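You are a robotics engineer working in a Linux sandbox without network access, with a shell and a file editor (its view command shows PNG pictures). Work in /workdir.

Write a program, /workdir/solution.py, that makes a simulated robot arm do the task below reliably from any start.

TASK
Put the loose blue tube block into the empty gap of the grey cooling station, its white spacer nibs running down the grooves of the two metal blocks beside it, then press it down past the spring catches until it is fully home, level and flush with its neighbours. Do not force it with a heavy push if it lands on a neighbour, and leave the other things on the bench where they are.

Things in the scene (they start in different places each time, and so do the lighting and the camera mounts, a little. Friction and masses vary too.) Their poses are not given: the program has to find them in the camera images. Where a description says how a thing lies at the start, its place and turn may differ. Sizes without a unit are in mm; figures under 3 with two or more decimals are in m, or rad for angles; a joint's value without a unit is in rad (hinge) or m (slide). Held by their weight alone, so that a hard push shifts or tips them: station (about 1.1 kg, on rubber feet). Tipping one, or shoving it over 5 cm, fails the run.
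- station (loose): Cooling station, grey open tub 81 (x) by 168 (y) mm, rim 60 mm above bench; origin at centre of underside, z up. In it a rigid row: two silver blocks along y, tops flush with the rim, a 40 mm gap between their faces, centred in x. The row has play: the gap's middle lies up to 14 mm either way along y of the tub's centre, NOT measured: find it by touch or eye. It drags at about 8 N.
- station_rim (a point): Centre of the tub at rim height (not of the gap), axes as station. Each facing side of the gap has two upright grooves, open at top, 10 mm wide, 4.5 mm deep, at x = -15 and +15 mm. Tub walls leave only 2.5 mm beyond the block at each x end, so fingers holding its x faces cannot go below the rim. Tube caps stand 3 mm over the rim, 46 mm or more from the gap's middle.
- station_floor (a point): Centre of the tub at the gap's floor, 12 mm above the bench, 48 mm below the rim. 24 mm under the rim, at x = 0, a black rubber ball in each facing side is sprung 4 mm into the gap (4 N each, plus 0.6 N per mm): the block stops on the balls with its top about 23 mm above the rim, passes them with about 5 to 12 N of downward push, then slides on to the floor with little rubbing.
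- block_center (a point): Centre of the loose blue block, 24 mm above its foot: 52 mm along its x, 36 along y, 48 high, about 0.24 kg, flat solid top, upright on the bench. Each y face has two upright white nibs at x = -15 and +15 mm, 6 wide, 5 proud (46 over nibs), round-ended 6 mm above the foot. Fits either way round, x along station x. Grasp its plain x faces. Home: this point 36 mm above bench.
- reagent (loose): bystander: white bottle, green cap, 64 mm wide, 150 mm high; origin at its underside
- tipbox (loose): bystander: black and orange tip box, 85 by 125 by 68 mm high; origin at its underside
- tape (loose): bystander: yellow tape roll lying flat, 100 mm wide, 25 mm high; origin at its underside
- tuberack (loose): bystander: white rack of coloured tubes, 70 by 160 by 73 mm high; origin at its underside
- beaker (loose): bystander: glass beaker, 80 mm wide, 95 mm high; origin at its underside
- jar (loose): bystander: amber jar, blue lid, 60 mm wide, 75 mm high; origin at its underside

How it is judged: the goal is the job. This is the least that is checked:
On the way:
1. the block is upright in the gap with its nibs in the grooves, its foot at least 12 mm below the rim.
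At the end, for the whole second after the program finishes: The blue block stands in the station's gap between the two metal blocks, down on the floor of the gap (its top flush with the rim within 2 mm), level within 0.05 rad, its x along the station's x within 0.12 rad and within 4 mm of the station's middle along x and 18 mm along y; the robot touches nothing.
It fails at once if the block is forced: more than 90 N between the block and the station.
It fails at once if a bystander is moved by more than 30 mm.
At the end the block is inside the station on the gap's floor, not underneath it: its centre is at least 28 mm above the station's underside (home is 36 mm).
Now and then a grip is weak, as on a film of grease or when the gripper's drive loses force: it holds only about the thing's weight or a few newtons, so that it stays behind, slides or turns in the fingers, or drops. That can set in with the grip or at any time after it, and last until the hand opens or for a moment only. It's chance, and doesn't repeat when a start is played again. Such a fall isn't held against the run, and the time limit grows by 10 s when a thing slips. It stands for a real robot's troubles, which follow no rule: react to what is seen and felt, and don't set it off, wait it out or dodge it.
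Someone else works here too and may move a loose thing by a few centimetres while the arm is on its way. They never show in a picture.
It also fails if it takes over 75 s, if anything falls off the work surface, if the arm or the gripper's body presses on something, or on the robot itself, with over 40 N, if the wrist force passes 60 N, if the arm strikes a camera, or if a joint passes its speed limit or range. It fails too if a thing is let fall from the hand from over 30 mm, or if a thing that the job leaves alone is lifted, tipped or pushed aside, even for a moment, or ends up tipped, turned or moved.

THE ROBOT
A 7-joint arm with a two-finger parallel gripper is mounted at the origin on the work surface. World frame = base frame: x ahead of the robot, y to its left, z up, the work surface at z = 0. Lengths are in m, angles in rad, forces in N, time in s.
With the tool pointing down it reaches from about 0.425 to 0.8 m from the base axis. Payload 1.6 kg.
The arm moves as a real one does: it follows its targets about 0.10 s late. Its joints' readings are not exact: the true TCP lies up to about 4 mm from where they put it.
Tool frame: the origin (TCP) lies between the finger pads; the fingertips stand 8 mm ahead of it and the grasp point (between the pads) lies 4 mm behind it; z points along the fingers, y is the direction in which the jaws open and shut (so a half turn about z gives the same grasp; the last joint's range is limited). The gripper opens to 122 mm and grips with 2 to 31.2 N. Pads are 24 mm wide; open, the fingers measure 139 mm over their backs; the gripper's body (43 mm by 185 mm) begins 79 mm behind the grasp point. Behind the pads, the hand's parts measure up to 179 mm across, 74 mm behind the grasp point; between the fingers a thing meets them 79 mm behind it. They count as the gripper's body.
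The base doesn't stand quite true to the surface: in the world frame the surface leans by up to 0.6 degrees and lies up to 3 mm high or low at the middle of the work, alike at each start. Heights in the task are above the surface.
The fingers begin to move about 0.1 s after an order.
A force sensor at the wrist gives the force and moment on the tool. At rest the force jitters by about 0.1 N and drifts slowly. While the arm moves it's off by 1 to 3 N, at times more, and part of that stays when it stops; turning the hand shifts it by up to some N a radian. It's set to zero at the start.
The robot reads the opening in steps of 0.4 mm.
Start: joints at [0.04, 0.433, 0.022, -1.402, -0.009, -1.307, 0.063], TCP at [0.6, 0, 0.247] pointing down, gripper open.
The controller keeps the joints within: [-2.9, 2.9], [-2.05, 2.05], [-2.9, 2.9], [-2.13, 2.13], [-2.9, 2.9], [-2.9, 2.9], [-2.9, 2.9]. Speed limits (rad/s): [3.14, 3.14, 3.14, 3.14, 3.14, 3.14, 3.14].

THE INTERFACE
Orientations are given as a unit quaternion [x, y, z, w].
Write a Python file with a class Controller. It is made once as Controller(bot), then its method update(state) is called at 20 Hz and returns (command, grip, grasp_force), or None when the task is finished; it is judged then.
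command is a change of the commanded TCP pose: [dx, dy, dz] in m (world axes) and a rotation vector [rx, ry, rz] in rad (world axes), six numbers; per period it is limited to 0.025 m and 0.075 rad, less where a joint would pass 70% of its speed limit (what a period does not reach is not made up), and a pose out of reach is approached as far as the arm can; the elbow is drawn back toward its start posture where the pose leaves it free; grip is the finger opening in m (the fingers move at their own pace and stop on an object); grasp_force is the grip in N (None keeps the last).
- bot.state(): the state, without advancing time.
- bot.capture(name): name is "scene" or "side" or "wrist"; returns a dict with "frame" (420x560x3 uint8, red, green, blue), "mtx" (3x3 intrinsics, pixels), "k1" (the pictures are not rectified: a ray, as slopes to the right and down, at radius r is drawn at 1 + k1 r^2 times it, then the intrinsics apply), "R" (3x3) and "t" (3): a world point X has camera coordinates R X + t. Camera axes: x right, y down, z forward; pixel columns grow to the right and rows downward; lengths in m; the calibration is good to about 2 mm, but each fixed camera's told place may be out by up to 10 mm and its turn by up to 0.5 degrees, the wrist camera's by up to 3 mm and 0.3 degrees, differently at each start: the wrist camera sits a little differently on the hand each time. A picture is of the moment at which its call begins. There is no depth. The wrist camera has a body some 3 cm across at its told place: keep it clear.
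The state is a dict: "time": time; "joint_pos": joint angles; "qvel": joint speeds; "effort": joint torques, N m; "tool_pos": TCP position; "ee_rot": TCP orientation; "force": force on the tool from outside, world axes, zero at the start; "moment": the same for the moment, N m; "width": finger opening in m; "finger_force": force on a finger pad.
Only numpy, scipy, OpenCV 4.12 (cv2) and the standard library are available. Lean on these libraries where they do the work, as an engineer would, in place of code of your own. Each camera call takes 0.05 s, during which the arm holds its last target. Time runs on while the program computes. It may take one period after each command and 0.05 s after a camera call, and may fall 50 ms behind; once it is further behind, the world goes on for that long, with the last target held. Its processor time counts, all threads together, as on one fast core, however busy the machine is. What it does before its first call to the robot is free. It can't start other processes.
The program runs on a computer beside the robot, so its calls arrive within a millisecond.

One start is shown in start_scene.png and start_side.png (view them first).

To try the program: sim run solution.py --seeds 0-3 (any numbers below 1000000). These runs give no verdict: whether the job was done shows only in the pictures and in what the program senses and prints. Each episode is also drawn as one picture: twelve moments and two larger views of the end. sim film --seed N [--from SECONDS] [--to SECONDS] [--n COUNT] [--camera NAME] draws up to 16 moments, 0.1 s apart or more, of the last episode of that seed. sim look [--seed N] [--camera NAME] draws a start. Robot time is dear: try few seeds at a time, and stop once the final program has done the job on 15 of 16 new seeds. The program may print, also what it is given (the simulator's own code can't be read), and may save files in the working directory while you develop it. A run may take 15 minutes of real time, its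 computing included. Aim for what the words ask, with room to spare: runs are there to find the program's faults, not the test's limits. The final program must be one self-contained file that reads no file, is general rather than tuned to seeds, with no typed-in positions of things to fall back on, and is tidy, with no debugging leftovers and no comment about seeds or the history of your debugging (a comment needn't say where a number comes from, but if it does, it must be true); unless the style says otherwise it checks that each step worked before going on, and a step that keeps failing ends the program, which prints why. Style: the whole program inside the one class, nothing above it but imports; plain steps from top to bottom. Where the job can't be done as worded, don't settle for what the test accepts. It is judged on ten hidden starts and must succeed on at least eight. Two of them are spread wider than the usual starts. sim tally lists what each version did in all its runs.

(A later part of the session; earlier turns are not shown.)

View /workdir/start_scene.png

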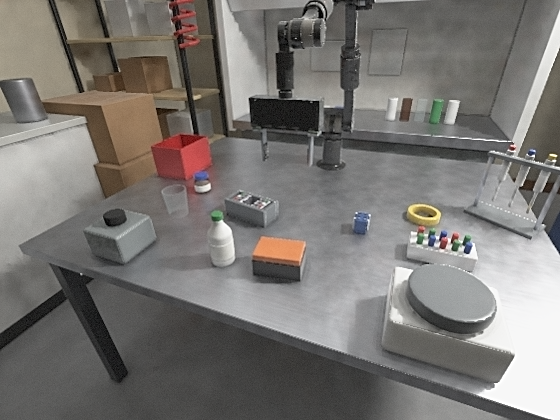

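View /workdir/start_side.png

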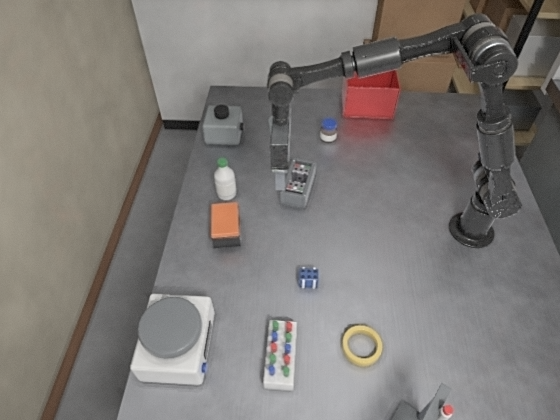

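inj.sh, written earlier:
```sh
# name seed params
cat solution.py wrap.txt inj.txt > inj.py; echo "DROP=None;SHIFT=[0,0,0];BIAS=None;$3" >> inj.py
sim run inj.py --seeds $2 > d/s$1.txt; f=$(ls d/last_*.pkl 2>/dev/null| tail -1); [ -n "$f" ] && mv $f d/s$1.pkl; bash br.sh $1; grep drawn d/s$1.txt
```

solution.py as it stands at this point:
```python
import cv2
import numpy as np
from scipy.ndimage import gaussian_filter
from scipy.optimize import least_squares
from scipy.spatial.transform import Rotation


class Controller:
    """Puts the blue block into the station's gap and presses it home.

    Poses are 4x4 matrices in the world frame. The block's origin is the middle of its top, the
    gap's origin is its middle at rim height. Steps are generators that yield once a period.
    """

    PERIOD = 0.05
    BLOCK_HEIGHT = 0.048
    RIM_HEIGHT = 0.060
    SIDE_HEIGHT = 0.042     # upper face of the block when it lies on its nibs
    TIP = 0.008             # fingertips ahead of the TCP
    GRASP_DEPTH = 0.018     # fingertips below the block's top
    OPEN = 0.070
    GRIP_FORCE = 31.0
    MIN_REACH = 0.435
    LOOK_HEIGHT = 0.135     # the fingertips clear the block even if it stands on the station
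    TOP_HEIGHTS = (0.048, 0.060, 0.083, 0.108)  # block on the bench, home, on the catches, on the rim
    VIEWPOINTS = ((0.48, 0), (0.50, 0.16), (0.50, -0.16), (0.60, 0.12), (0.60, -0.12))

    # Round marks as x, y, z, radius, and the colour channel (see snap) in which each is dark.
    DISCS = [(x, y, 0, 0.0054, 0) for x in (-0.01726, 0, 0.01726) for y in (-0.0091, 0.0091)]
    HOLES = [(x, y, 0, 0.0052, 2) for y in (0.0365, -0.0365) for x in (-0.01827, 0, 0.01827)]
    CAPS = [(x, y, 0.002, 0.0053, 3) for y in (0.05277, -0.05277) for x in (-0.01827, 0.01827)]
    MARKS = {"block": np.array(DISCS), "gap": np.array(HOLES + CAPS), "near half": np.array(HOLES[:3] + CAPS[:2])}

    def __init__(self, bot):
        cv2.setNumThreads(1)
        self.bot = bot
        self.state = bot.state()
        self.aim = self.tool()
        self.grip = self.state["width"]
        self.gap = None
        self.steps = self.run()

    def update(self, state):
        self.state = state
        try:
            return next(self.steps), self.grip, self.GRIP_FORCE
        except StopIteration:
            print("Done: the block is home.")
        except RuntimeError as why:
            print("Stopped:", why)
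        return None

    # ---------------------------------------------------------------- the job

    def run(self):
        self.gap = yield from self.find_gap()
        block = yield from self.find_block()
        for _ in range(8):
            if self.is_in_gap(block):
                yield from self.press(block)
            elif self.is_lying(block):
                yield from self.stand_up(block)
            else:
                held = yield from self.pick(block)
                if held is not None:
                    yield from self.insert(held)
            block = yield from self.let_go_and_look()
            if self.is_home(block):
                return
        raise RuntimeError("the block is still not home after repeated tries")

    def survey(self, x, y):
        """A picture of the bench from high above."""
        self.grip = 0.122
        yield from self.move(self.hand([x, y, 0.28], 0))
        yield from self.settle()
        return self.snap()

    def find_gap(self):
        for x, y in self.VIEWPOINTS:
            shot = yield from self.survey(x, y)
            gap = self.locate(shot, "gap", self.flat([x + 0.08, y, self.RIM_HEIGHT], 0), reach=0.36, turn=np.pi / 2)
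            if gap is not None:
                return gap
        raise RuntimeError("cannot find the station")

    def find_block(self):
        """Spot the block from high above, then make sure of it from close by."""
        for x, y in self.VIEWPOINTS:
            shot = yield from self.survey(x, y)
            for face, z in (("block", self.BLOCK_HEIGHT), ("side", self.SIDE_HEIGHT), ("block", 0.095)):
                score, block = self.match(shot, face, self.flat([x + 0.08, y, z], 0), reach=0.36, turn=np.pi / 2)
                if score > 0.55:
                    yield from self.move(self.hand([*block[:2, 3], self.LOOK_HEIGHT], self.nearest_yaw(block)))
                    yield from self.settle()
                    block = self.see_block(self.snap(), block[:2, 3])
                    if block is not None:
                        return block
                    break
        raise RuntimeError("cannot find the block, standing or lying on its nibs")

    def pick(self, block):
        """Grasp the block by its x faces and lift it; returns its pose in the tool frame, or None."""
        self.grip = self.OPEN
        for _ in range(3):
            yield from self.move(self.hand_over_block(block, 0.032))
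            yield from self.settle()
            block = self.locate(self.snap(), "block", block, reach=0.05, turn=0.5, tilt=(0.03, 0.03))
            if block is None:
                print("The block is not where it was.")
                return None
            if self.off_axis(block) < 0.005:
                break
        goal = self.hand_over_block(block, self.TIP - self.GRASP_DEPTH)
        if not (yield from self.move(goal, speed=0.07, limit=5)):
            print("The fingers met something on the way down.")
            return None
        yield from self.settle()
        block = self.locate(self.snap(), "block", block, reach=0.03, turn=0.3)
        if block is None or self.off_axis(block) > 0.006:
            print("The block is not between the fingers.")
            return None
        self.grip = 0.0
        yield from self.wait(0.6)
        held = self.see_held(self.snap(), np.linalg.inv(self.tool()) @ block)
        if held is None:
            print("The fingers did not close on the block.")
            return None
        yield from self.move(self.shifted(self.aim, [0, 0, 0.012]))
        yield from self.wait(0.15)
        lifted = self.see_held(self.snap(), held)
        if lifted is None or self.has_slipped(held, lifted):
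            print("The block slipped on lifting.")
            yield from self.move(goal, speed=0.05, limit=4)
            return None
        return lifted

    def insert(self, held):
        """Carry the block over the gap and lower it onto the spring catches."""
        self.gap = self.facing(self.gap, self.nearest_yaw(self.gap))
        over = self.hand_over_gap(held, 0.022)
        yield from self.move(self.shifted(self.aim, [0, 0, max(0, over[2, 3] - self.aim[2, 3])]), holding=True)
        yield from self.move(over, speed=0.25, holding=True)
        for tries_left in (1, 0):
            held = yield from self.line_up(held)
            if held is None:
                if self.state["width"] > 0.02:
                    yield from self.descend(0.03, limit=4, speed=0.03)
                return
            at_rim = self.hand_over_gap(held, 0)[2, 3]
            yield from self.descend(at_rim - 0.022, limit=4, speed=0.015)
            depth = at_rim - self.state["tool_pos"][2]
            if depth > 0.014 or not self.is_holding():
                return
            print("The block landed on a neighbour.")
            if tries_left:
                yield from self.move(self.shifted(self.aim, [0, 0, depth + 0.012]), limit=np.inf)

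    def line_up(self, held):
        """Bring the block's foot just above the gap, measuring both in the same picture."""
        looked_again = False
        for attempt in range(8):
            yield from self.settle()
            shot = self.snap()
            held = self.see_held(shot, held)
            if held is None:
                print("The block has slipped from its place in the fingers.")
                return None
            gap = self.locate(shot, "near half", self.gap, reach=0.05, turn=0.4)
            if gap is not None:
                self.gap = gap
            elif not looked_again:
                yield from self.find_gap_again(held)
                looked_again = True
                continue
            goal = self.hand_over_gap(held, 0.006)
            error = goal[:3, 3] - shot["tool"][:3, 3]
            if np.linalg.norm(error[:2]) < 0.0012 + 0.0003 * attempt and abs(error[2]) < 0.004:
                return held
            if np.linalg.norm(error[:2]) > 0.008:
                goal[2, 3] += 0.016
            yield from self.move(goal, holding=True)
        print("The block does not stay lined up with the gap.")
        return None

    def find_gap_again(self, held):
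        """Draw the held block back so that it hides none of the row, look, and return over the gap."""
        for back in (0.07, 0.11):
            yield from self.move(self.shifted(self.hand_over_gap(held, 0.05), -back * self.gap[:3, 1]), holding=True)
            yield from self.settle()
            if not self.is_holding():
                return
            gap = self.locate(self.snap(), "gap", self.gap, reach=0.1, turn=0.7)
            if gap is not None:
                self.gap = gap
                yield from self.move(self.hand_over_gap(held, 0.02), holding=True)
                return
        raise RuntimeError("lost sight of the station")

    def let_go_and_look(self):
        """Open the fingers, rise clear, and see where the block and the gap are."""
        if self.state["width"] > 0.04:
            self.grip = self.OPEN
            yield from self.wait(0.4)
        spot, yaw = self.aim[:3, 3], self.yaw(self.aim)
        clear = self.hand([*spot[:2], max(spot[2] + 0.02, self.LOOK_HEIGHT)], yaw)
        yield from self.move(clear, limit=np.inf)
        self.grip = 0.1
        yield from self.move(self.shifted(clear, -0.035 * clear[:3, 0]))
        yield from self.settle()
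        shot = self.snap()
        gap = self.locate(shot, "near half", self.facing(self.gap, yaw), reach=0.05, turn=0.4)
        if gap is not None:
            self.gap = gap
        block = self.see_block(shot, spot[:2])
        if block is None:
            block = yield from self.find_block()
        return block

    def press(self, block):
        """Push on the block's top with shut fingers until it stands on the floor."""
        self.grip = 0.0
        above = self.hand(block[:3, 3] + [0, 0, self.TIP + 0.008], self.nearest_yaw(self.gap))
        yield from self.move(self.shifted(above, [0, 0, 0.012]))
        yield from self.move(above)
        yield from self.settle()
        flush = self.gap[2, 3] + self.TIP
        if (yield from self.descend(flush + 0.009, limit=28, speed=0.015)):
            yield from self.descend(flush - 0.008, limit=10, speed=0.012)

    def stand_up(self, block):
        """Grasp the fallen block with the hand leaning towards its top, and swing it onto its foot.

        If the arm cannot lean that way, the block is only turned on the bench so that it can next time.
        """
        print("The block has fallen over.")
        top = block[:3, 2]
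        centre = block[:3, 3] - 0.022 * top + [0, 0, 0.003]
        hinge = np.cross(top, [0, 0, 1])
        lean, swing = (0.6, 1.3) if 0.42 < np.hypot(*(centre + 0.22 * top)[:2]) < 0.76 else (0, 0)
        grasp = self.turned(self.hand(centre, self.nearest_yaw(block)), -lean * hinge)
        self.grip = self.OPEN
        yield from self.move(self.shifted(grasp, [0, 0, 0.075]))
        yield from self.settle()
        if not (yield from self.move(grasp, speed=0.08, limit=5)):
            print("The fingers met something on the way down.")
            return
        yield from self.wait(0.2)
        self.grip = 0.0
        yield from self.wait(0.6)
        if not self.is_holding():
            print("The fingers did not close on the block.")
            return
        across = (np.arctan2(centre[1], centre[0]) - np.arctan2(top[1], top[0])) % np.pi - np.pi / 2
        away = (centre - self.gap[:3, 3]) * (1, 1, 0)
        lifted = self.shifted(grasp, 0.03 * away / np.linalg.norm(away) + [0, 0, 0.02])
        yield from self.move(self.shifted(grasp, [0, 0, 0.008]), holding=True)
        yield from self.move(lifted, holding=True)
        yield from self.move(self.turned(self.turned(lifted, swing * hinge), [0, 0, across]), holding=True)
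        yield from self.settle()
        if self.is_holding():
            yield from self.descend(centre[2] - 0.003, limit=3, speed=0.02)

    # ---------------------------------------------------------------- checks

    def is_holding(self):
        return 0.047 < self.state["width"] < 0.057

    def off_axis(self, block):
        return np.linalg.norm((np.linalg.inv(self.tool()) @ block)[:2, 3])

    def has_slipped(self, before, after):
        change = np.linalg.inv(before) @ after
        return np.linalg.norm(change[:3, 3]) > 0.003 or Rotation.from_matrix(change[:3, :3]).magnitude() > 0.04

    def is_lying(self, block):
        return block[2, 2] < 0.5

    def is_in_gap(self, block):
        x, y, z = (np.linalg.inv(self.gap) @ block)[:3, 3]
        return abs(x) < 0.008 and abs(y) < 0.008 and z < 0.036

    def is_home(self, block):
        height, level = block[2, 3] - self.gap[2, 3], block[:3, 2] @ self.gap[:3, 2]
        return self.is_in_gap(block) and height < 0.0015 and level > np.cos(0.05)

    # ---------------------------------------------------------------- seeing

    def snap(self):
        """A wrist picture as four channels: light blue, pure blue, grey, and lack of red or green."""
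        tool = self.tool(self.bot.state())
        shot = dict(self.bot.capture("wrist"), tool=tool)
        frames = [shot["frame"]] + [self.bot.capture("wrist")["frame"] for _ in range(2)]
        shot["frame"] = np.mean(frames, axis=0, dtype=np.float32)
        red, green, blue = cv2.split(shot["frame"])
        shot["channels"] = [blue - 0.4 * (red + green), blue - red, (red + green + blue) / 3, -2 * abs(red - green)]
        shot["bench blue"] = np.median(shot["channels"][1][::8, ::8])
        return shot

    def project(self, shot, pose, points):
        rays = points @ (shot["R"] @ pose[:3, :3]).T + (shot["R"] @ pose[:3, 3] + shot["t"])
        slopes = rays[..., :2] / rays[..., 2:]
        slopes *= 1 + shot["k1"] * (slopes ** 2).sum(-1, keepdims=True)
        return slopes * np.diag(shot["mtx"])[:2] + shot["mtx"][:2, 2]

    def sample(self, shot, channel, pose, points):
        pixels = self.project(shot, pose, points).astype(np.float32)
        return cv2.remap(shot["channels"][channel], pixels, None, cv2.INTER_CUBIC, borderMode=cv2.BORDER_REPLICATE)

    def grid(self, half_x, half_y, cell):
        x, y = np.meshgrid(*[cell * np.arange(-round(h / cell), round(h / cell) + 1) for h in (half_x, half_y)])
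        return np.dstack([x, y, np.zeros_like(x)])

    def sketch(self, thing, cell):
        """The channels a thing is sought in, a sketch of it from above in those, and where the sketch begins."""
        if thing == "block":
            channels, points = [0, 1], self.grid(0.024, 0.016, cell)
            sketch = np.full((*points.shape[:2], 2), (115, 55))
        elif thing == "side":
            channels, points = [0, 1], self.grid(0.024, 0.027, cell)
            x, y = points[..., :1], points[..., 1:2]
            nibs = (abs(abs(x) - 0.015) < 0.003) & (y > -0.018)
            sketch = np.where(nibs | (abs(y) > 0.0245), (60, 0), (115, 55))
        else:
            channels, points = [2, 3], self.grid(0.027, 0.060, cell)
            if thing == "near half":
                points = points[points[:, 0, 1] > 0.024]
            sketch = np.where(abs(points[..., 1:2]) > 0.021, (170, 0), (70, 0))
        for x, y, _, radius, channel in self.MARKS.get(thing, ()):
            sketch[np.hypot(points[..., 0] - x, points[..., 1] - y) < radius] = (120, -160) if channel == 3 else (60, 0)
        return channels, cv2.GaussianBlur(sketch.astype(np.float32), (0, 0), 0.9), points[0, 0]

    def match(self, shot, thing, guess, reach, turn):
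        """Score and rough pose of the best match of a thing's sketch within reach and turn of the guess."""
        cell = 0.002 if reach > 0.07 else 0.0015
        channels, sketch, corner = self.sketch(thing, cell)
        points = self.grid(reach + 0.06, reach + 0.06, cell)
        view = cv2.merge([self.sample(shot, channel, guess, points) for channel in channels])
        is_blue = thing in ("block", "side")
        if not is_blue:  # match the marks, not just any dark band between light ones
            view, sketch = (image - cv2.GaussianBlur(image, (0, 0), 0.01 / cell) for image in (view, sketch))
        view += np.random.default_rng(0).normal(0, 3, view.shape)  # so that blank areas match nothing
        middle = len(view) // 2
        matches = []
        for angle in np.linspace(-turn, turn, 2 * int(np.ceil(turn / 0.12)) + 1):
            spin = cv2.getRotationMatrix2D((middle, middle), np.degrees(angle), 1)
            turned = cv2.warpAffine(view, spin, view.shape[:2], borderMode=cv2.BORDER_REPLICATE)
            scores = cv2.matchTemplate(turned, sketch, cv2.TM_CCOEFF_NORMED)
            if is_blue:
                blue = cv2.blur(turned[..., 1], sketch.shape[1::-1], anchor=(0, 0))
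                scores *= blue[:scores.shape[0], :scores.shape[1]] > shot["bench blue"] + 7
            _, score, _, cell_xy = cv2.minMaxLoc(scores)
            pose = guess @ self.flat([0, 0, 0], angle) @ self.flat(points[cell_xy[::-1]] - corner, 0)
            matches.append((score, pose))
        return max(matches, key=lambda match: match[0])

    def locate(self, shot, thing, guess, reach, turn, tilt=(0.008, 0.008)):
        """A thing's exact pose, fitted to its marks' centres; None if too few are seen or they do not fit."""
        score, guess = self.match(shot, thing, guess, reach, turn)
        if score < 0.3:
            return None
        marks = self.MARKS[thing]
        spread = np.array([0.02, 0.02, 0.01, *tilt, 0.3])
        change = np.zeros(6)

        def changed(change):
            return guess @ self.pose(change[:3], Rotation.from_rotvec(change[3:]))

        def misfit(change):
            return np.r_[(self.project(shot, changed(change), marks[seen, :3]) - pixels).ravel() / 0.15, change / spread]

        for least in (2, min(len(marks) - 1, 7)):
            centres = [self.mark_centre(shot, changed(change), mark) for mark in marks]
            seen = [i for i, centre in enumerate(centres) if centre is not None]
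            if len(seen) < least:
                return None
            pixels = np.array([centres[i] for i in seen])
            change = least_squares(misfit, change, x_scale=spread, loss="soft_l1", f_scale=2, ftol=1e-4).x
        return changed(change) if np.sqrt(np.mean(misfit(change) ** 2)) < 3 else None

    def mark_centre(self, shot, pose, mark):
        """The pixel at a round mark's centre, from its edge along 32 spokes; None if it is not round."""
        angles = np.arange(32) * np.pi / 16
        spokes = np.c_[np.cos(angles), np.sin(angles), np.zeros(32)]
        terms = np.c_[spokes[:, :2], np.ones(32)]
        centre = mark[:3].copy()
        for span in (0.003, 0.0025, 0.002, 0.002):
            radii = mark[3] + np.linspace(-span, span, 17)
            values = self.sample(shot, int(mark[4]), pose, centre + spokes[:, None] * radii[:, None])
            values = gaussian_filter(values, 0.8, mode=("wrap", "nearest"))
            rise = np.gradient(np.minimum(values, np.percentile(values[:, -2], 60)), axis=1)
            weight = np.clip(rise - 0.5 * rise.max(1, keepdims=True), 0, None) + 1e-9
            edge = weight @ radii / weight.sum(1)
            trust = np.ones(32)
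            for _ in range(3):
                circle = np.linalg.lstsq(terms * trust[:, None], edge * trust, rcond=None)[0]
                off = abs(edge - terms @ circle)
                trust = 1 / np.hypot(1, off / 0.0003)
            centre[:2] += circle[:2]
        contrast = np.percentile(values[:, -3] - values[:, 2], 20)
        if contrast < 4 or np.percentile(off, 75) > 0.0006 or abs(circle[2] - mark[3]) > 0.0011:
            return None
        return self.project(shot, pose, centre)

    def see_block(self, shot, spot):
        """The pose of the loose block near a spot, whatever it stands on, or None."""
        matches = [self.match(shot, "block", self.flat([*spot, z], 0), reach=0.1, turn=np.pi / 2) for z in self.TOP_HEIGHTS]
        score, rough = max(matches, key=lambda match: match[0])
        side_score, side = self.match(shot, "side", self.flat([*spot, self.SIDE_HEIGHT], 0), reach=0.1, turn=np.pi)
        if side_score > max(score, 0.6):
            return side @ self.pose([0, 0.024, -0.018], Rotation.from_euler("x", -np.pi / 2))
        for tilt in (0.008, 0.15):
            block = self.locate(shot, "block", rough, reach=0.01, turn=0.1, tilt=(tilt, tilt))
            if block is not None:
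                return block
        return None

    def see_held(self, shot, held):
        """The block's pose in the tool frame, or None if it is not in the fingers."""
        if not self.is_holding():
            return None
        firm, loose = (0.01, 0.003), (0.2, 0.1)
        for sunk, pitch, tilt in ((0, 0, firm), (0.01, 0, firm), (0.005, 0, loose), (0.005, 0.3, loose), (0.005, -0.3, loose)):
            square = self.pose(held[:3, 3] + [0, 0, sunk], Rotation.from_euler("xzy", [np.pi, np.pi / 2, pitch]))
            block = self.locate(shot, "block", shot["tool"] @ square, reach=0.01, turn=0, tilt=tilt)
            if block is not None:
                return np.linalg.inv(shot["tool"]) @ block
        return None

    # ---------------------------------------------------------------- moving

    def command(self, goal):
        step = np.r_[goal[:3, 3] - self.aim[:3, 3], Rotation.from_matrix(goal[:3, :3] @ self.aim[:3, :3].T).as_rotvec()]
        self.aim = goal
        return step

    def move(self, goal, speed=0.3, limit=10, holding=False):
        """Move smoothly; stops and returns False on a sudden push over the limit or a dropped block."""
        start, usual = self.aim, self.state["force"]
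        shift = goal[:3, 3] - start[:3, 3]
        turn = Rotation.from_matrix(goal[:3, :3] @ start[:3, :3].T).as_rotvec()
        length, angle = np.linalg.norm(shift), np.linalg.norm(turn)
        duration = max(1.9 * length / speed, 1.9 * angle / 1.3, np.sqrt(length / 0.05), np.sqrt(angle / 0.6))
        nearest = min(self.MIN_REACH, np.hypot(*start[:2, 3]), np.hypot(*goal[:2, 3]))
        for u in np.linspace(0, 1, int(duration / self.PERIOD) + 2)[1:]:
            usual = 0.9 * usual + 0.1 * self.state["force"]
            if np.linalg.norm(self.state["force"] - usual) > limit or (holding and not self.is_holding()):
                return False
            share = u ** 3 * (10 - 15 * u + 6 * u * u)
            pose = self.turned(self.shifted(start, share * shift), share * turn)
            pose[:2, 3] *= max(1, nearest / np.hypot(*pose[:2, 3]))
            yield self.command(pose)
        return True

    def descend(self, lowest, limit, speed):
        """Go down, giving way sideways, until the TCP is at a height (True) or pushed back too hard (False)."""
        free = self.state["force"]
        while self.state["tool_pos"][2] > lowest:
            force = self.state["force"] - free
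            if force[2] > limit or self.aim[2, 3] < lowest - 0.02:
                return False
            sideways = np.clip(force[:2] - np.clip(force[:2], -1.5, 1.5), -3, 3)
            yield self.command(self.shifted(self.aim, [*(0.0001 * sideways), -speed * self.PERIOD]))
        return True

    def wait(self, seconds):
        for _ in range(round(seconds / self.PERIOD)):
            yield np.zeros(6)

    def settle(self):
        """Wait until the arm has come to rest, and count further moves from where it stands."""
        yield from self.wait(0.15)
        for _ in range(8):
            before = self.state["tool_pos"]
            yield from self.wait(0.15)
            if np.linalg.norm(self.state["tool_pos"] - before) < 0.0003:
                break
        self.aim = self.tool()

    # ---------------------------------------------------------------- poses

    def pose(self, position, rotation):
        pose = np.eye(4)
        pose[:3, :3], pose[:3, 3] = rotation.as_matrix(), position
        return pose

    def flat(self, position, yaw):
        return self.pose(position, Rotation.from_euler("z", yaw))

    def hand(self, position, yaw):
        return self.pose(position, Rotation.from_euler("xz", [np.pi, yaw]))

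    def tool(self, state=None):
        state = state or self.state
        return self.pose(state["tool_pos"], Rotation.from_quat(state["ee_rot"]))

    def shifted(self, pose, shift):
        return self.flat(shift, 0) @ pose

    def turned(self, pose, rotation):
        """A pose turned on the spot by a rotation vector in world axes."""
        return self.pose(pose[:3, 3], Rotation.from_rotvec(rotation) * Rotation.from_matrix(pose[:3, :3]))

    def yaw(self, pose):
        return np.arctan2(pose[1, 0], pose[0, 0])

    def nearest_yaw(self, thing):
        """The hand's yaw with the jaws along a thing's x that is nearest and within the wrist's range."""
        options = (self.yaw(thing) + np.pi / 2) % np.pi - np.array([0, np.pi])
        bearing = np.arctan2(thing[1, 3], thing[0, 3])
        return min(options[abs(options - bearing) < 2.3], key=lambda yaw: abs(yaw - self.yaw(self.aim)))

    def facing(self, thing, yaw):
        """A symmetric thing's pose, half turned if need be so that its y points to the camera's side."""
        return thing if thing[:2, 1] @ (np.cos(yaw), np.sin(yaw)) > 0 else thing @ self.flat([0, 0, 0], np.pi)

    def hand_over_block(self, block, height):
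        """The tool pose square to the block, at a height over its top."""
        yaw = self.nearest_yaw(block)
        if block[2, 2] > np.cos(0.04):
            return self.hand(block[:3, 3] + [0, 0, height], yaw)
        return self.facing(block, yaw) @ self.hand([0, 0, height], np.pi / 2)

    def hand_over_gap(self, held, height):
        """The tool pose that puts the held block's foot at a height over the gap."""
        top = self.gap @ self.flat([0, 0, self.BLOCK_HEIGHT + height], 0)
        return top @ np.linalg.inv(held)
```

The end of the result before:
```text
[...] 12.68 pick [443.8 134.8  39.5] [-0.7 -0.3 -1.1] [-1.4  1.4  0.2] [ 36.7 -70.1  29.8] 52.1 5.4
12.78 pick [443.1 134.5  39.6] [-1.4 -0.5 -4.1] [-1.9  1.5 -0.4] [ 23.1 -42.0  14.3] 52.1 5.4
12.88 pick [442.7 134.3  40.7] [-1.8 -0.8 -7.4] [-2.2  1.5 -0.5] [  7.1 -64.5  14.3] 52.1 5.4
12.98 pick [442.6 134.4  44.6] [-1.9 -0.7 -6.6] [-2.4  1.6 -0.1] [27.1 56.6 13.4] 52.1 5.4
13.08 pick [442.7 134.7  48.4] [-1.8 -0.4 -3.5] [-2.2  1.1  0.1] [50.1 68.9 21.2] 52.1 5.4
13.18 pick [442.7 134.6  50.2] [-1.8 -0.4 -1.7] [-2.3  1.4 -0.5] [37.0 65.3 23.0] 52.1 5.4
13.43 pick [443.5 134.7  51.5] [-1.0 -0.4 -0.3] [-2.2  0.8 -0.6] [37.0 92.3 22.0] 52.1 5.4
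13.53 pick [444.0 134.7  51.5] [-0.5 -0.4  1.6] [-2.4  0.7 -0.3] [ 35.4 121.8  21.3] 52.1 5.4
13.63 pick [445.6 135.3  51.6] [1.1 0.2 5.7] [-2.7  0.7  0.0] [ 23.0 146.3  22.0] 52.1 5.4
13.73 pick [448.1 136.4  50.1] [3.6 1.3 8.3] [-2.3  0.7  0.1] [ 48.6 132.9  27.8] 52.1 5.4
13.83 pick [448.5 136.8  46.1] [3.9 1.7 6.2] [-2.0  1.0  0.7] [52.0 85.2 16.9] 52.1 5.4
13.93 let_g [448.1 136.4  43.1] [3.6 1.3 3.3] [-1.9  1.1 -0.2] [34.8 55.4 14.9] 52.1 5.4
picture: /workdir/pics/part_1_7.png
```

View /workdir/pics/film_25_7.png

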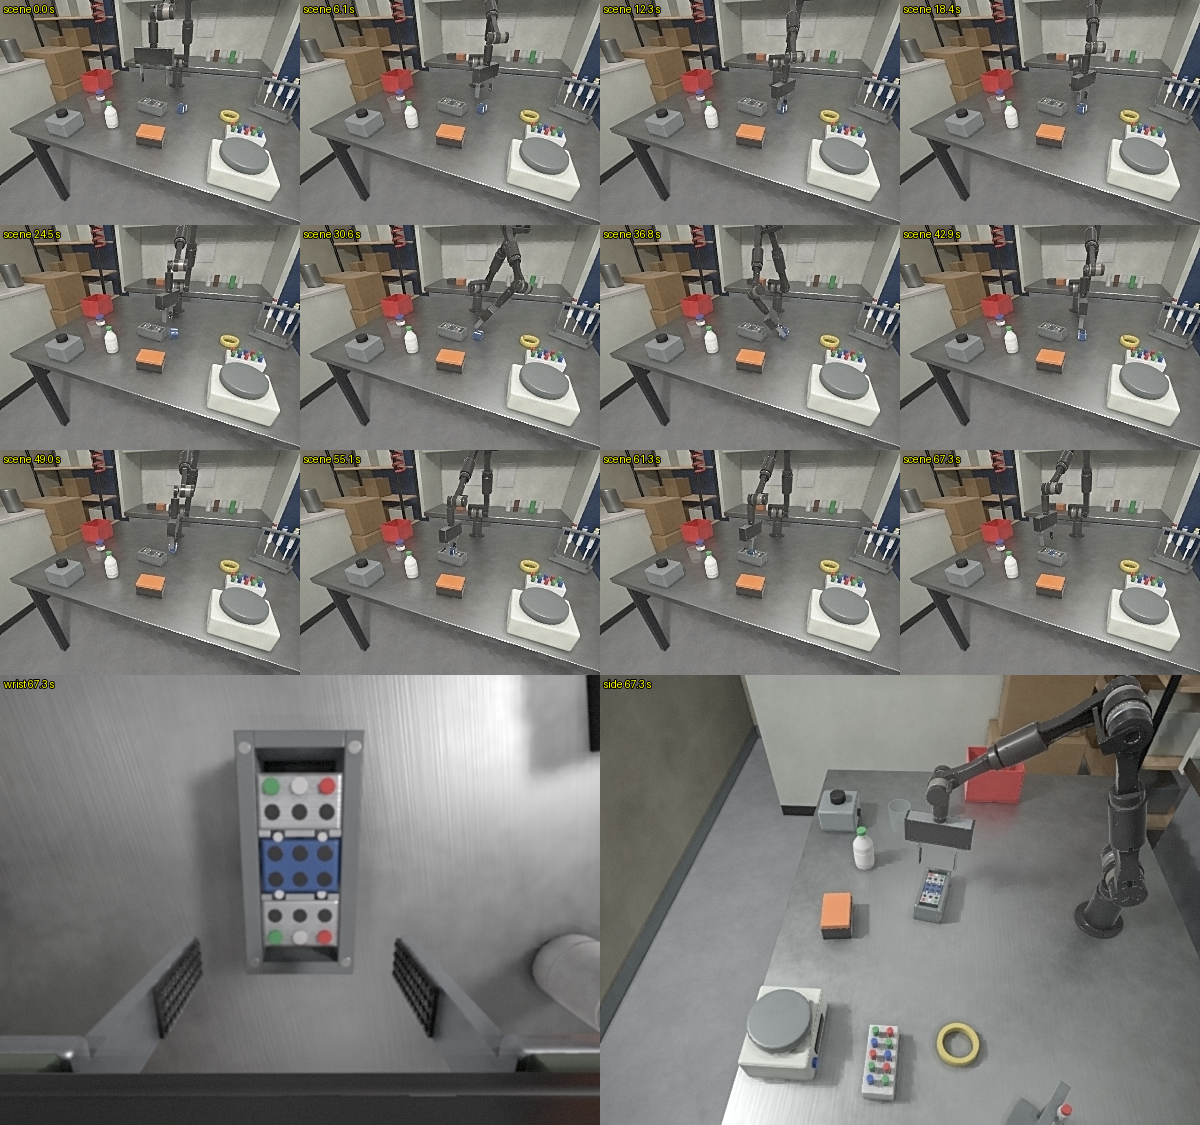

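```bash
cd /workdir; python3 - <<'E'
s=open('solution.py').read()
def rep(a,b):
    global s
    assert a in s,a
    s=s.replace(a,b)
def cut(a,b,new):
    global s
    i=s.index(a); j=s.index(b,i); s=s[:i]+new+s[j:]
cut("        options = (self.yaw(thing)","    def facing(",'''        options = (self.yaw(thing) + np.pi / 2) % np.pi - np.array([0, np.pi])
        turns = abs(options - self.yaw(self.aim))
        allowed = (abs(options) < 1.9) | (turns < 0.3)
        return options[allowed][np.argmin(turns[allowed])]

''')
rep('''            if self.off_axis(block) < 0.005:
                break
        goal = self.hand_over_block(block, self.TIP - self.GRASP_DEPTH)
''','''            goal = self.hand_over_block(block, self.TIP - self.GRASP_DEPTH)
            if self.off_axis(block) < 0.005 and self.angle(goal, self.aim) < 0.1:
                break
        else:
            print("Cannot bring the fingers over the block.")
            return None
''')
rep('''        if lifted is None or self.has_slipped(held, lifted):
            print("The block slipped on lifting.")''','''        if lifted is None or self.has_slipped(held, lifted) or self.state["finger_force"] < self.GRIP_FORCE / 2:
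            print("The grip is weak; putting the block back.")''')
cut("        change = np.linalg.inv(before)","    def is_lying",'''        return np.linalg.norm(after[:3, 3] - before[:3, 3]) > 0.003 or self.angle(before, after) > 0.04

''')
rep("    def yaw(self",'''    def angle(self, one, other):
        return Rotation.from_matrix(one[:3, :3].T @ other[:3, :3]).magnitude()

    def yaw(self''')
rep('''    gap's origin is its middle at rim height. Steps are generators that yield once a period.
''','''    gap's origin is its middle at rim height. Steps are generators that yield once a period.
    The wrist camera seeks the "block" by its top or, if fallen, its "side", and the gap by the
    whole row ("gap") or by the metal block on the camera's side of the hand ("near half").
''')
open('solution.py','w').write(s)
E
cat solution.py; awk 'length>120' solution.py; bash inj.sh i5 23 "SHIFT=[0.0,0.045,0]"
```

```text
import cv2
import numpy as np
from scipy.ndimage import gaussian_filter
from scipy.optimize import least_squares
from scipy.spatial.transform import Rotation


class Controller:
    """Puts the blue block into the station's gap and presses it home.

    Poses are 4x4 matrices in the world frame. The block's origin is the middle of its top, the
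    gap's origin is its middle at rim height. Steps are generators that yield once a period.
    The wrist camera seeks the "block" by its top or, if fallen, its "side", and the gap by the
    whole row ("gap") or by the metal block on the camera's side of the hand ("near half").
    """

    PERIOD = 0.05
    BLOCK_HEIGHT = 0.048
    RIM_HEIGHT = 0.060
    SIDE_HEIGHT = 0.042     # upper face of the block when it lies on its nibs
    TIP = 0.008             # fingertips ahead of the TCP
    GRASP_DEPTH = 0.018     # fingertips below the block's top
    OPEN = 0.070
    GRIP_FORCE = 31.0
    MIN_REACH = 0.435
    LOOK_HEIGHT = 0.135     # the fingertips clear the block even if it stands on the station
    TOP_HEIGHTS = (0.048, 0.060, 0.083, 0.108)  # block on the bench, home, on the catches, on the rim
    VIEWPOINTS = ((0.48, 0), (0.50, 0.16), (0.50, -0.16), (0.60, 0.12), (0.60, -0.12))

    # Round marks as x, y, z, radius, and the colour channel (see snap) in which each is dark.
    DISCS = [(x, y, 0, 0.0054, 0) for x in (-0.01726, 0, 0.01726) for y in (-0.0091, 0.0091)]
    HOLES = [(x, y, 0, 0.0052, 2) for y in (0.0365, -0.0365) for x in (-0.01827, 0, 0.01827)]
    CAPS = [(x, y, 0.002, 0.0053, 3) for y in (0.05277, -0.05277) for x in (-0.01827, 0.01827)]
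    MARKS = {"block": np.array(DISCS), "gap": np.array(HOLES + CAPS), "near half": np.array(HOLES[:3] + CAPS[:2])}

    def __init__(self, bot):
        cv2.setNumThreads(1)
        self.bot = bot
        self.state = bot.state()
        self.aim = self.tool()
        self.grip = self.state["width"]
        self.gap = None
        self.steps = self.run()

    def update(self, state):
        self.state = state
        try:
            return next(self.steps), self.grip, self.GRIP_FORCE
        except StopIteration:
            print("Done: the block is home.")
        except RuntimeError as why:
            print("Stopped:", why)
        return None

    # ---------------------------------------------------------------- the job

    def run(self):
        self.gap = yield from self.find_gap()
        block = yield from self.find_block()
        for _ in range(8):
            if self.is_in_gap(block):
                yield from self.press(block)
            elif self.is_lying(block):
                yield from self.stand_up(block)
            else:
                held = yield from self.pick(block)
                if held is not None:
                    yield from self.insert(held)
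            block = yield from self.let_go_and_look()
            if self.is_home(block):
                return
        raise RuntimeError("the block is still not home after repeated tries")

    def survey(self, x, y):
        """A picture of the bench from high above."""
        self.grip = 0.122
        yield from self.move(self.hand([x, y, 0.28], 0))
        yield from self.settle()
        return self.snap()

    def find_gap(self):
        for x, y in self.VIEWPOINTS:
            shot = yield from self.survey(x, y)
            gap = self.locate(shot, "gap", self.flat([x + 0.08, y, self.RIM_HEIGHT], 0), reach=0.36, turn=np.pi / 2)
            if gap is not None:
                return gap
        raise RuntimeError("cannot find the station")

    def find_block(self):
        """Spot the block from high above, then make sure of it from close by."""
        for x, y in self.VIEWPOINTS:
            shot = yield from self.survey(x, y)
            for face, z in (("block", self.BLOCK_HEIGHT), ("side", self.SIDE_HEIGHT), ("block", 0.095)):
                score, block = self.match(shot, face, self.flat([x + 0.08, y, z], 0), reach=0.36, turn=np.pi / 2)
                if score > 0.55:
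                    yield from self.move(self.hand([*block[:2, 3], self.LOOK_HEIGHT], self.nearest_yaw(block)))
                    yield from self.settle()
                    block = self.see_block(self.snap(), block[:2, 3])
                    if block is not None:
                        return block
                    break
        raise RuntimeError("cannot find the block, standing or lying on its nibs")

    def pick(self, block):
        """Grasp the block by its x faces and lift it; returns its pose in the tool frame, or None."""
        self.grip = self.OPEN
        for _ in range(3):
            yield from self.move(self.hand_over_block(block, 0.032))
            yield from self.settle()
            block = self.locate(self.snap(), "block", block, reach=0.05, turn=0.5, tilt=(0.03, 0.03))
            if block is None:
                print("The block is not where it was.")
                return None
            goal = self.hand_over_block(block, self.TIP - self.GRASP_DEPTH)
            if self.off_axis(block) < 0.005 and self.angle(goal, self.aim) < 0.1:
                break
        else:
            print("Cannot bring the fingers over the block.")
            return None
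        if not (yield from self.move(goal, speed=0.07, limit=5)):
            print("The fingers met something on the way down.")
            return None
        yield from self.settle()
        block = self.locate(self.snap(), "block", block, reach=0.03, turn=0.3)
        if block is None or self.off_axis(block) > 0.006:
            print("The block is not between the fingers.")
            return None
        self.grip = 0.0
        yield from self.wait(0.6)
        held = self.see_held(self.snap(), np.linalg.inv(self.tool()) @ block)
        if held is None:
            print("The fingers did not close on the block.")
            return None
        yield from self.move(self.shifted(self.aim, [0, 0, 0.012]))
        yield from self.wait(0.15)
        lifted = self.see_held(self.snap(), held)
        if lifted is None or self.has_slipped(held, lifted) or self.state["finger_force"] < self.GRIP_FORCE / 2:
            print("The grip is weak; putting the block back.")
            yield from self.move(goal, speed=0.05, limit=4)
            return None
        return lifted

    def insert(self, held):
        """Carry the block over the gap and lower it onto the spring catches."""
        self.gap = self.facing(self.gap, self.nearest_yaw(self.gap))
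        over = self.hand_over_gap(held, 0.022)
        yield from self.move(self.shifted(self.aim, [0, 0, max(0, over[2, 3] - self.aim[2, 3])]), holding=True)
        yield from self.move(over, speed=0.25, holding=True)
        for tries_left in (1, 0):
            held = yield from self.line_up(held)
            if held is None:
                if self.state["width"] > 0.02:
                    yield from self.descend(0.03, limit=4, speed=0.03)
                return
            at_rim = self.hand_over_gap(held, 0)[2, 3]
            yield from self.descend(at_rim - 0.022, limit=4, speed=0.015)
            depth = at_rim - self.state["tool_pos"][2]
            if depth > 0.014 or not self.is_holding():
                return
            print("The block landed on a neighbour.")
            if tries_left:
                yield from self.move(self.shifted(self.aim, [0, 0, depth + 0.012]), limit=np.inf)

    def line_up(self, held):
        """Bring the block's foot just above the gap, measuring both in the same picture."""
        looked_again = False
        for attempt in range(8):
            yield from self.settle()
            shot = self.snap()
            held = self.see_held(shot, held)
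            if held is None:
                print("The block has slipped from its place in the fingers.")
                return None
            gap = self.locate(shot, "near half", self.gap, reach=0.05, turn=0.4)
            if gap is not None:
                self.gap = gap
            elif not looked_again:
                yield from self.find_gap_again(held)
                looked_again = True
                continue
            goal = self.hand_over_gap(held, 0.006)
            error = goal[:3, 3] - shot["tool"][:3, 3]
            if np.linalg.norm(error[:2]) < 0.0012 + 0.0003 * attempt and abs(error[2]) < 0.004:
                return held
            if np.linalg.norm(error[:2]) > 0.008:
                goal[2, 3] += 0.016
            yield from self.move(goal, holding=True)
        print("The block does not stay lined up with the gap.")
        return None

    def find_gap_again(self, held):
        """Draw the held block back so that it hides none of the row, look, and return over the gap."""
        for back in (0.07, 0.11):
            yield from self.move(self.shifted(self.hand_over_gap(held, 0.05), -back * self.gap[:3, 1]), holding=True)
            yield from self.settle()
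            if not self.is_holding():
                return
            gap = self.locate(self.snap(), "gap", self.gap, reach=0.1, turn=0.7)
            if gap is not None:
                self.gap = gap
                yield from self.move(self.hand_over_gap(held, 0.02), holding=True)
                return
        raise RuntimeError("lost sight of the station")

    def let_go_and_look(self):
        """Open the fingers, rise clear, and see where the block and the gap are."""
        if self.state["width"] > 0.04:
            self.grip = self.OPEN
            yield from self.wait(0.4)
        spot, yaw = self.aim[:3, 3], self.yaw(self.aim)
        clear = self.hand([*spot[:2], max(spot[2] + 0.02, self.LOOK_HEIGHT)], yaw)
        yield from self.move(clear, limit=np.inf)
        self.grip = 0.1
        yield from self.move(self.shifted(clear, -0.035 * clear[:3, 0]))
        yield from self.settle()
        shot = self.snap()
        gap = self.locate(shot, "near half", self.facing(self.gap, yaw), reach=0.05, turn=0.4)
        if gap is not None:
            self.gap = gap
        block = self.see_block(shot, spot[:2])
        if block is None:
            block = yield from self.find_block()
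        return block

    def press(self, block):
        """Push on the block's top with shut fingers until it stands on the floor."""
        self.grip = 0.0
        above = self.hand(block[:3, 3] + [0, 0, self.TIP + 0.008], self.nearest_yaw(self.gap))
        yield from self.move(self.shifted(above, [0, 0, 0.012]))
        yield from self.move(above)
        yield from self.settle()
        flush = self.gap[2, 3] + self.TIP
        if (yield from self.descend(flush + 0.009, limit=28, speed=0.015)):
            yield from self.descend(flush - 0.008, limit=10, speed=0.012)

    def stand_up(self, block):
        """Grasp the fallen block with the hand leaning towards its top, and swing it onto its foot.

        If the arm cannot lean that way, the block is only turned on the bench so that it can next time.
        """
        print("The block has fallen over.")
        top = block[:3, 2]
        centre = block[:3, 3] - 0.022 * top + [0, 0, 0.003]
        hinge = np.cross(top, [0, 0, 1])
        lean, swing = (0.6, 1.3) if 0.42 < np.hypot(*(centre + 0.22 * top)[:2]) < 0.76 else (0, 0)
        grasp = self.turned(self.hand(centre, self.nearest_yaw(block)), -lean * hinge)
        self.grip = self.OPEN
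        yield from self.move(self.shifted(grasp, [0, 0, 0.075]))
        yield from self.settle()
        if not (yield from self.move(grasp, speed=0.08, limit=5)):
            print("The fingers met something on the way down.")
            return
        yield from self.wait(0.2)
        self.grip = 0.0
        yield from self.wait(0.6)
        if not self.is_holding():
            print("The fingers did not close on the block.")
            return
        across = (np.arctan2(centre[1], centre[0]) - np.arctan2(top[1], top[0])) % np.pi - np.pi / 2
        away = (centre - self.gap[:3, 3]) * (1, 1, 0)
        lifted = self.shifted(grasp, 0.03 * away / np.linalg.norm(away) + [0, 0, 0.02])
        yield from self.move(self.shifted(grasp, [0, 0, 0.008]), holding=True)
        yield from self.move(lifted, holding=True)
        yield from self.move(self.turned(self.turned(lifted, swing * hinge), [0, 0, across]), holding=True)
        yield from self.settle()
        if self.is_holding():
            yield from self.descend(centre[2] - 0.003, limit=3, speed=0.02)

    # ---------------------------------------------------------------- checks

    def is_holding(self):
        return 0.047 < self.state["width"] < 0.057

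    def off_axis(self, block):
        return np.linalg.norm((np.linalg.inv(self.tool()) @ block)[:2, 3])

    def has_slipped(self, before, after):
        return np.linalg.norm(after[:3, 3] - before[:3, 3]) > 0.003 or self.angle(before, after) > 0.04

    def is_lying(self, block):
        return block[2, 2] < 0.5

    def is_in_gap(self, block):
        x, y, z = (np.linalg.inv(self.gap) @ block)[:3, 3]
        return abs(x) < 0.008 and abs(y) < 0.008 and z < 0.036

    def is_home(self, block):
        height, level = block[2, 3] - self.gap[2, 3], block[:3, 2] @ self.gap[:3, 2]
        return self.is_in_gap(block) and height < 0.0015 and level > np.cos(0.05)

    # ---------------------------------------------------------------- seeing

    def snap(self):
        """A wrist picture as four channels: light blue, pure blue, grey, and lack of red or green."""
        tool = self.tool(self.bot.state())
        shot = dict(self.bot.capture("wrist"), tool=tool)
        frames = [shot["frame"]] + [self.bot.capture("wrist")["frame"] for _ in range(2)]
        shot["frame"] = np.mean(frames, axis=0, dtype=np.float32)
        red, green, blue = cv2.split(shot["frame"])
        shot["channels"] = [blue - 0.4 * (red + green), blue - red, (red + green + blue) / 3, -2 * abs(red - green)]
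        shot["bench blue"] = np.median(shot["channels"][1][::8, ::8])
        return shot

    def project(self, shot, pose, points):
        rays = points @ (shot["R"] @ pose[:3, :3]).T + (shot["R"] @ pose[:3, 3] + shot["t"])
        slopes = rays[..., :2] / rays[..., 2:]
        slopes *= 1 + shot["k1"] * (slopes ** 2).sum(-1, keepdims=True)
        return slopes * np.diag(shot["mtx"])[:2] + shot["mtx"][:2, 2]

    def sample(self, shot, channel, pose, points):
        pixels = self.project(shot, pose, points).astype(np.float32)
        return cv2.remap(shot["channels"][channel], pixels, None, cv2.INTER_CUBIC, borderMode=cv2.BORDER_REPLICATE)

    def grid(self, half_x, half_y, cell):
        x, y = np.meshgrid(*[cell * np.arange(-round(h / cell), round(h / cell) + 1) for h in (half_x, half_y)])
        return np.dstack([x, y, np.zeros_like(x)])

    def sketch(self, thing, cell):
        """The channels a thing is sought in, a sketch of it from above in those, and where the sketch begins."""
        if thing == "block":
            channels, points = [0, 1], self.grid(0.024, 0.016, cell)
            sketch = np.full((*points.shape[:2], 2), (115, 55))
        elif thing == "side":
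            channels, points = [0, 1], self.grid(0.024, 0.027, cell)
            x, y = points[..., :1], points[..., 1:2]
            nibs = (abs(abs(x) - 0.015) < 0.003) & (y > -0.018)
            sketch = np.where(nibs | (abs(y) > 0.0245), (60, 0), (115, 55))
        else:
            channels, points = [2, 3], self.grid(0.027, 0.060, cell)
            if thing == "near half":
                points = points[points[:, 0, 1] > 0.024]
            sketch = np.where(abs(points[..., 1:2]) > 0.021, (170, 0), (70, 0))
        for x, y, _, radius, channel in self.MARKS.get(thing, ()):
            sketch[np.hypot(points[..., 0] - x, points[..., 1] - y) < radius] = (120, -160) if channel == 3 else (60, 0)
        return channels, cv2.GaussianBlur(sketch.astype(np.float32), (0, 0), 0.9), points[0, 0]

    def match(self, shot, thing, guess, reach, turn):
        """Score and rough pose of the best match of a thing's sketch within reach and turn of the guess."""
        cell = 0.002 if reach > 0.07 else 0.0015
        channels, sketch, corner = self.sketch(thing, cell)
        points = self.grid(reach + 0.06, reach + 0.06, cell)
        view = cv2.merge([self.sample(shot, channel, guess, points) for channel in channels])
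        is_blue = thing in ("block", "side")
        if not is_blue:  # match the marks, not just any dark band between light ones
            view, sketch = (image - cv2.GaussianBlur(image, (0, 0), 0.01 / cell) for image in (view, sketch))
        view += np.random.default_rng(0).normal(0, 3, view.shape)  # so that blank areas match nothing
        middle = len(view) // 2
        matches = []
        for angle in np.linspace(-turn, turn, 2 * int(np.ceil(turn / 0.12)) + 1):
            spin = cv2.getRotationMatrix2D((middle, middle), np.degrees(angle), 1)
            turned = cv2.warpAffine(view, spin, view.shape[:2], borderMode=cv2.BORDER_REPLICATE)
            scores = cv2.matchTemplate(turned, sketch, cv2.TM_CCOEFF_NORMED)
            if is_blue:
                blue = cv2.blur(turned[..., 1], sketch.shape[1::-1], anchor=(0, 0))
                scores *= blue[:scores.shape[0], :scores.shape[1]] > shot["bench blue"] + 7
            _, score, _, cell_xy = cv2.minMaxLoc(scores)
            pose = guess @ self.flat([0, 0, 0], angle) @ self.flat(points[cell_xy[::-1]] - corner, 0)
            matches.append((score, pose))
        return max(matches, key=lambda match: match[0])

    def locate(self, shot, thing, guess, reach, turn, tilt=(0.008, 0.008)):
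        """A thing's exact pose, fitted to its marks' centres; None if too few are seen or they do not fit."""
        score, guess = self.match(shot, thing, guess, reach, turn)
        if score < 0.3:
            return None
        marks = self.MARKS[thing]
        spread = np.array([0.02, 0.02, 0.01, *tilt, 0.3])
        change = np.zeros(6)

        def changed(change):
            return guess @ self.pose(change[:3], Rotation.from_rotvec(change[3:]))

        def misfit(change):
            return np.r_[(self.project(shot, changed(change), marks[seen, :3]) - pixels).ravel() / 0.15, change / spread]

        for least in (2, min(len(marks) - 1, 7)):
            centres = [self.mark_centre(shot, changed(change), mark) for mark in marks]
            seen = [i for i, centre in enumerate(centres) if centre is not None]
            if len(seen) < least:
                return None
            pixels = np.array([centres[i] for i in seen])
            change = least_squares(misfit, change, x_scale=spread, loss="soft_l1", f_scale=2, ftol=1e-4).x
        return changed(change) if np.sqrt(np.mean(misfit(change) ** 2)) < 3 else None

    def mark_centre(self, shot, pose, mark):
        """The pixel at a round mark's centre, from its edge along 32 spokes; None if it is not round."""
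        angles = np.arange(32) * np.pi / 16
        spokes = np.c_[np.cos(angles), np.sin(angles), np.zeros(32)]
        terms = np.c_[spokes[:, :2], np.ones(32)]
        centre = mark[:3].copy()
        for span in (0.003, 0.0025, 0.002, 0.002):
            radii = mark[3] + np.linspace(-span, span, 17)
            values = self.sample(shot, int(mark[4]), pose, centre + spokes[:, None] * radii[:, None])
            values = gaussian_filter(values, 0.8, mode=("wrap", "nearest"))
            rise = np.gradient(np.minimum(values, np.percentile(values[:, -2], 60)), axis=1)
            weight = np.clip(rise - 0.5 * rise.max(1, keepdims=True), 0, None) + 1e-9
            edge = weight @ radii / weight.sum(1)
            trust = np.ones(32)
            for _ in range(3):
                circle = np.linalg.lstsq(terms * trust[:, None], edge * trust, rcond=None)[0]
                off = abs(edge - terms @ circle)
                trust = 1 / np.hypot(1, off / 0.0003)
            centre[:2] += circle[:2]
        contrast = np.percentile(values[:, -3] - values[:, 2], 20)
        if contrast < 4 or np.percentile(off, 75) > 0.0006 or abs(circle[2] - mark[3]) > 0.0011:
            return None
        return self.project(shot, pose, centre)

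    def see_block(self, shot, spot):
        """The pose of the loose block near a spot, whatever it stands on, or None."""
        matches = [self.match(shot, "block", self.flat([*spot, z], 0), reach=0.1, turn=np.pi / 2) for z in self.TOP_HEIGHTS]
        score, rough = max(matches, key=lambda match: match[0])
        side_score, side = self.match(shot, "side", self.flat([*spot, self.SIDE_HEIGHT], 0), reach=0.1, turn=np.pi)
        if side_score > max(score, 0.6):
            return side @ self.pose([0, 0.024, -0.018], Rotation.from_euler("x", -np.pi / 2))
        for tilt in (0.008, 0.15):
            block = self.locate(shot, "block", rough, reach=0.01, turn=0.1, tilt=(tilt, tilt))
            if block is not None:
                return block
        return None

    def see_held(self, shot, held):
        """The block's pose in the tool frame, or None if it is not in the fingers."""
        if not self.is_holding():
            return None
        firm, loose = (0.01, 0.003), (0.2, 0.1)
        for sunk, pitch, tilt in ((0, 0, firm), (0.01, 0, firm), (0.005, 0, loose), (0.005, 0.3, loose), (0.005, -0.3, loose)):
            square = self.pose(held[:3, 3] + [0, 0, sunk], Rotation.from_euler("xzy", [np.pi, np.pi / 2, pitch]))
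            block = self.locate(shot, "block", shot["tool"] @ square, reach=0.01, turn=0, tilt=tilt)
            if block is not None:
                return np.linalg.inv(shot["tool"]) @ block
        return None

    # ---------------------------------------------------------------- moving

    def command(self, goal):
        step = np.r_[goal[:3, 3] - self.aim[:3, 3], Rotation.from_matrix(goal[:3, :3] @ self.aim[:3, :3].T).as_rotvec()]
        self.aim = goal
        return step

    def move(self, goal, speed=0.3, limit=10, holding=False):
        """Move smoothly; stops and returns False on a sudden push over the limit or a dropped block."""
        start, usual = self.aim, self.state["force"]
        shift = goal[:3, 3] - start[:3, 3]
        turn = Rotation.from_matrix(goal[:3, :3] @ start[:3, :3].T).as_rotvec()
        length, angle = np.linalg.norm(shift), np.linalg.norm(turn)
        duration = max(1.9 * length / speed, 1.9 * angle / 1.3, np.sqrt(length / 0.05), np.sqrt(angle / 0.6))
        nearest = min(self.MIN_REACH, np.hypot(*start[:2, 3]), np.hypot(*goal[:2, 3]))
        for u in np.linspace(0, 1, int(duration / self.PERIOD) + 2)[1:]:
            usual = 0.9 * usual + 0.1 * self.state["force"]
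            if np.linalg.norm(self.state["force"] - usual) > limit or (holding and not self.is_holding()):
                return False
            share = u ** 3 * (10 - 15 * u + 6 * u * u)
            pose = self.turned(self.shifted(start, share * shift), share * turn)
            pose[:2, 3] *= max(1, nearest / np.hypot(*pose[:2, 3]))
            yield self.command(pose)
        return True

    def descend(self, lowest, limit, speed):
        """Go down, giving way sideways, until the TCP is at a height (True) or pushed back too hard (False)."""
        free = self.state["force"]
        while self.state["tool_pos"][2] > lowest:
            force = self.state["force"] - free
            if force[2] > limit or self.aim[2, 3] < lowest - 0.02:
                return False
            sideways = np.clip(force[:2] - np.clip(force[:2], -1.5, 1.5), -3, 3)
            yield self.command(self.shifted(self.aim, [*(0.0001 * sideways), -speed * self.PERIOD]))
        return True

    def wait(self, seconds):
        for _ in range(round(seconds / self.PERIOD)):
            yield np.zeros(6)

    def settle(self):
        """Wait until the arm has come to rest, and count further moves from where it stands."""
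        yield from self.wait(0.15)
        for _ in range(8):
            before = self.state["tool_pos"]
            yield from self.wait(0.15)
            if np.linalg.norm(self.state["tool_pos"] - before) < 0.0003:
                break
        self.aim = self.tool()

    # ---------------------------------------------------------------- poses

    def pose(self, position, rotation):
        pose = np.eye(4)
        pose[:3, :3], pose[:3, 3] = rotation.as_matrix(), position
        return pose

    def flat(self, position, yaw):
        return self.pose(position, Rotation.from_euler("z", yaw))

    def hand(self, position, yaw):
        return self.pose(position, Rotation.from_euler("xz", [np.pi, yaw]))

    def tool(self, state=None):
        state = state or self.state
        return self.pose(state["tool_pos"], Rotation.from_quat(state["ee_rot"]))

    def shifted(self, pose, shift):
        return self.flat(shift, 0) @ pose

    def turned(self, pose, rotation):
        """A pose turned on the spot by a rotation vector in world axes."""
        return self.pose(pose[:3, 3], Rotation.from_rotvec(rotation) * Rotation.from_matrix(pose[:3, :3]))

    def angle(self, one, other):
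        return Rotation.from_matrix(one[:3, :3].T @ other[:3, :3]).magnitude()

    def yaw(self, pose):
        return np.arctan2(pose[1, 0], pose[0, 0])

    def nearest_yaw(self, thing):
        """The hand's yaw with the jaws along a thing's x that is nearest and within the wrist's range."""
        options = (self.yaw(thing) + np.pi / 2) % np.pi - np.array([0, np.pi])
        turns = abs(options - self.yaw(self.aim))
        allowed = (abs(options) < 1.9) | (turns < 0.3)
        return options[allowed][np.argmin(turns[allowed])]

    def facing(self, thing, yaw):
        """A symmetric thing's pose, half turned if need be so that its y points to the camera's side."""
        return thing if thing[:2, 1] @ (np.cos(yaw), np.sin(yaw)) > 0 else thing @ self.flat([0, 0, 0], np.pi)

    def hand_over_block(self, block, height):
        """The tool pose square to the block, at a height over its top."""
        yaw = self.nearest_yaw(block)
        if block[2, 2] > np.cos(0.04):
            return self.hand(block[:3, 3] + [0, 0, height], yaw)
        return self.facing(block, yaw) @ self.hand([0, 0, height], np.pi / 2)

    def hand_over_gap(self, held, height):
        """The tool pose that puts the held block's foot at a height over the gap."""
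        top = self.gap @ self.flat([0, 0, self.BLOCK_HEIGHT + height], 0)
        return top @ np.linalg.inv(held)
            return np.r_[(self.project(shot, changed(change), marks[seen, :3]) - pixels).ravel() / 0.15, change / spread]
        matches = [self.match(shot, "block", self.flat([*spot, z], 0), reach=0.1, turn=np.pi / 2) for z in self.TOP_HEIGHTS]
        for sunk, pitch, tilt in ((0, 0, firm), (0.01, 0, firm), (0.005, 0, loose), (0.005, 0.3, loose), (0.005, -0.3, loose)):
seed 23: ran (37.93 s, 2.33 s of it while the program computed)| peaks : {'wrist_N': 18.66, 'joint_speed': 0.35}; upsets: ['block was moved 27 mm at 4.9 s']| 0.0 FIND_GAP| 1.9 FIND_BLOCK| 7.3 PICK| 12.7 INSERT| 16.0 LINE_UP| 16.5 FIND_GAP_AGAIN| 23.2 DESCEND| -> True [-4.5 4.1 -0.4] [580.5 77.9 78.2]| 25.4 LET_GO_AND_LOOK| 28.2 PRESS| 30.8 DESCEND| -> True [-7.1 4.7 4.2] [582.2 77.5 79.3]| 32.5 DESCEND| -> False [-11.4 4.4 15.3] [582.2 77.8 72.7]| 33.3 LET_GO_AND_LOOK| Done: the block is home.|
    16.5 #7 near half None tcp [592.3 123.3 120. ]
    18.8 #8 gap None tcp [582.9  53.4 148.1]
    36.0 #13 block ([581.8, 78.1, 63.3], [0.1, -0.0, -15.7]) tcp [572.7  44.  135.1]
    36.0 #13 see_block ([581.8, 78.1, 63.3], [0.1, -0.0, -15.7])
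seed 23 drawn, picture: /workdir/pics/film_26_23.png
```

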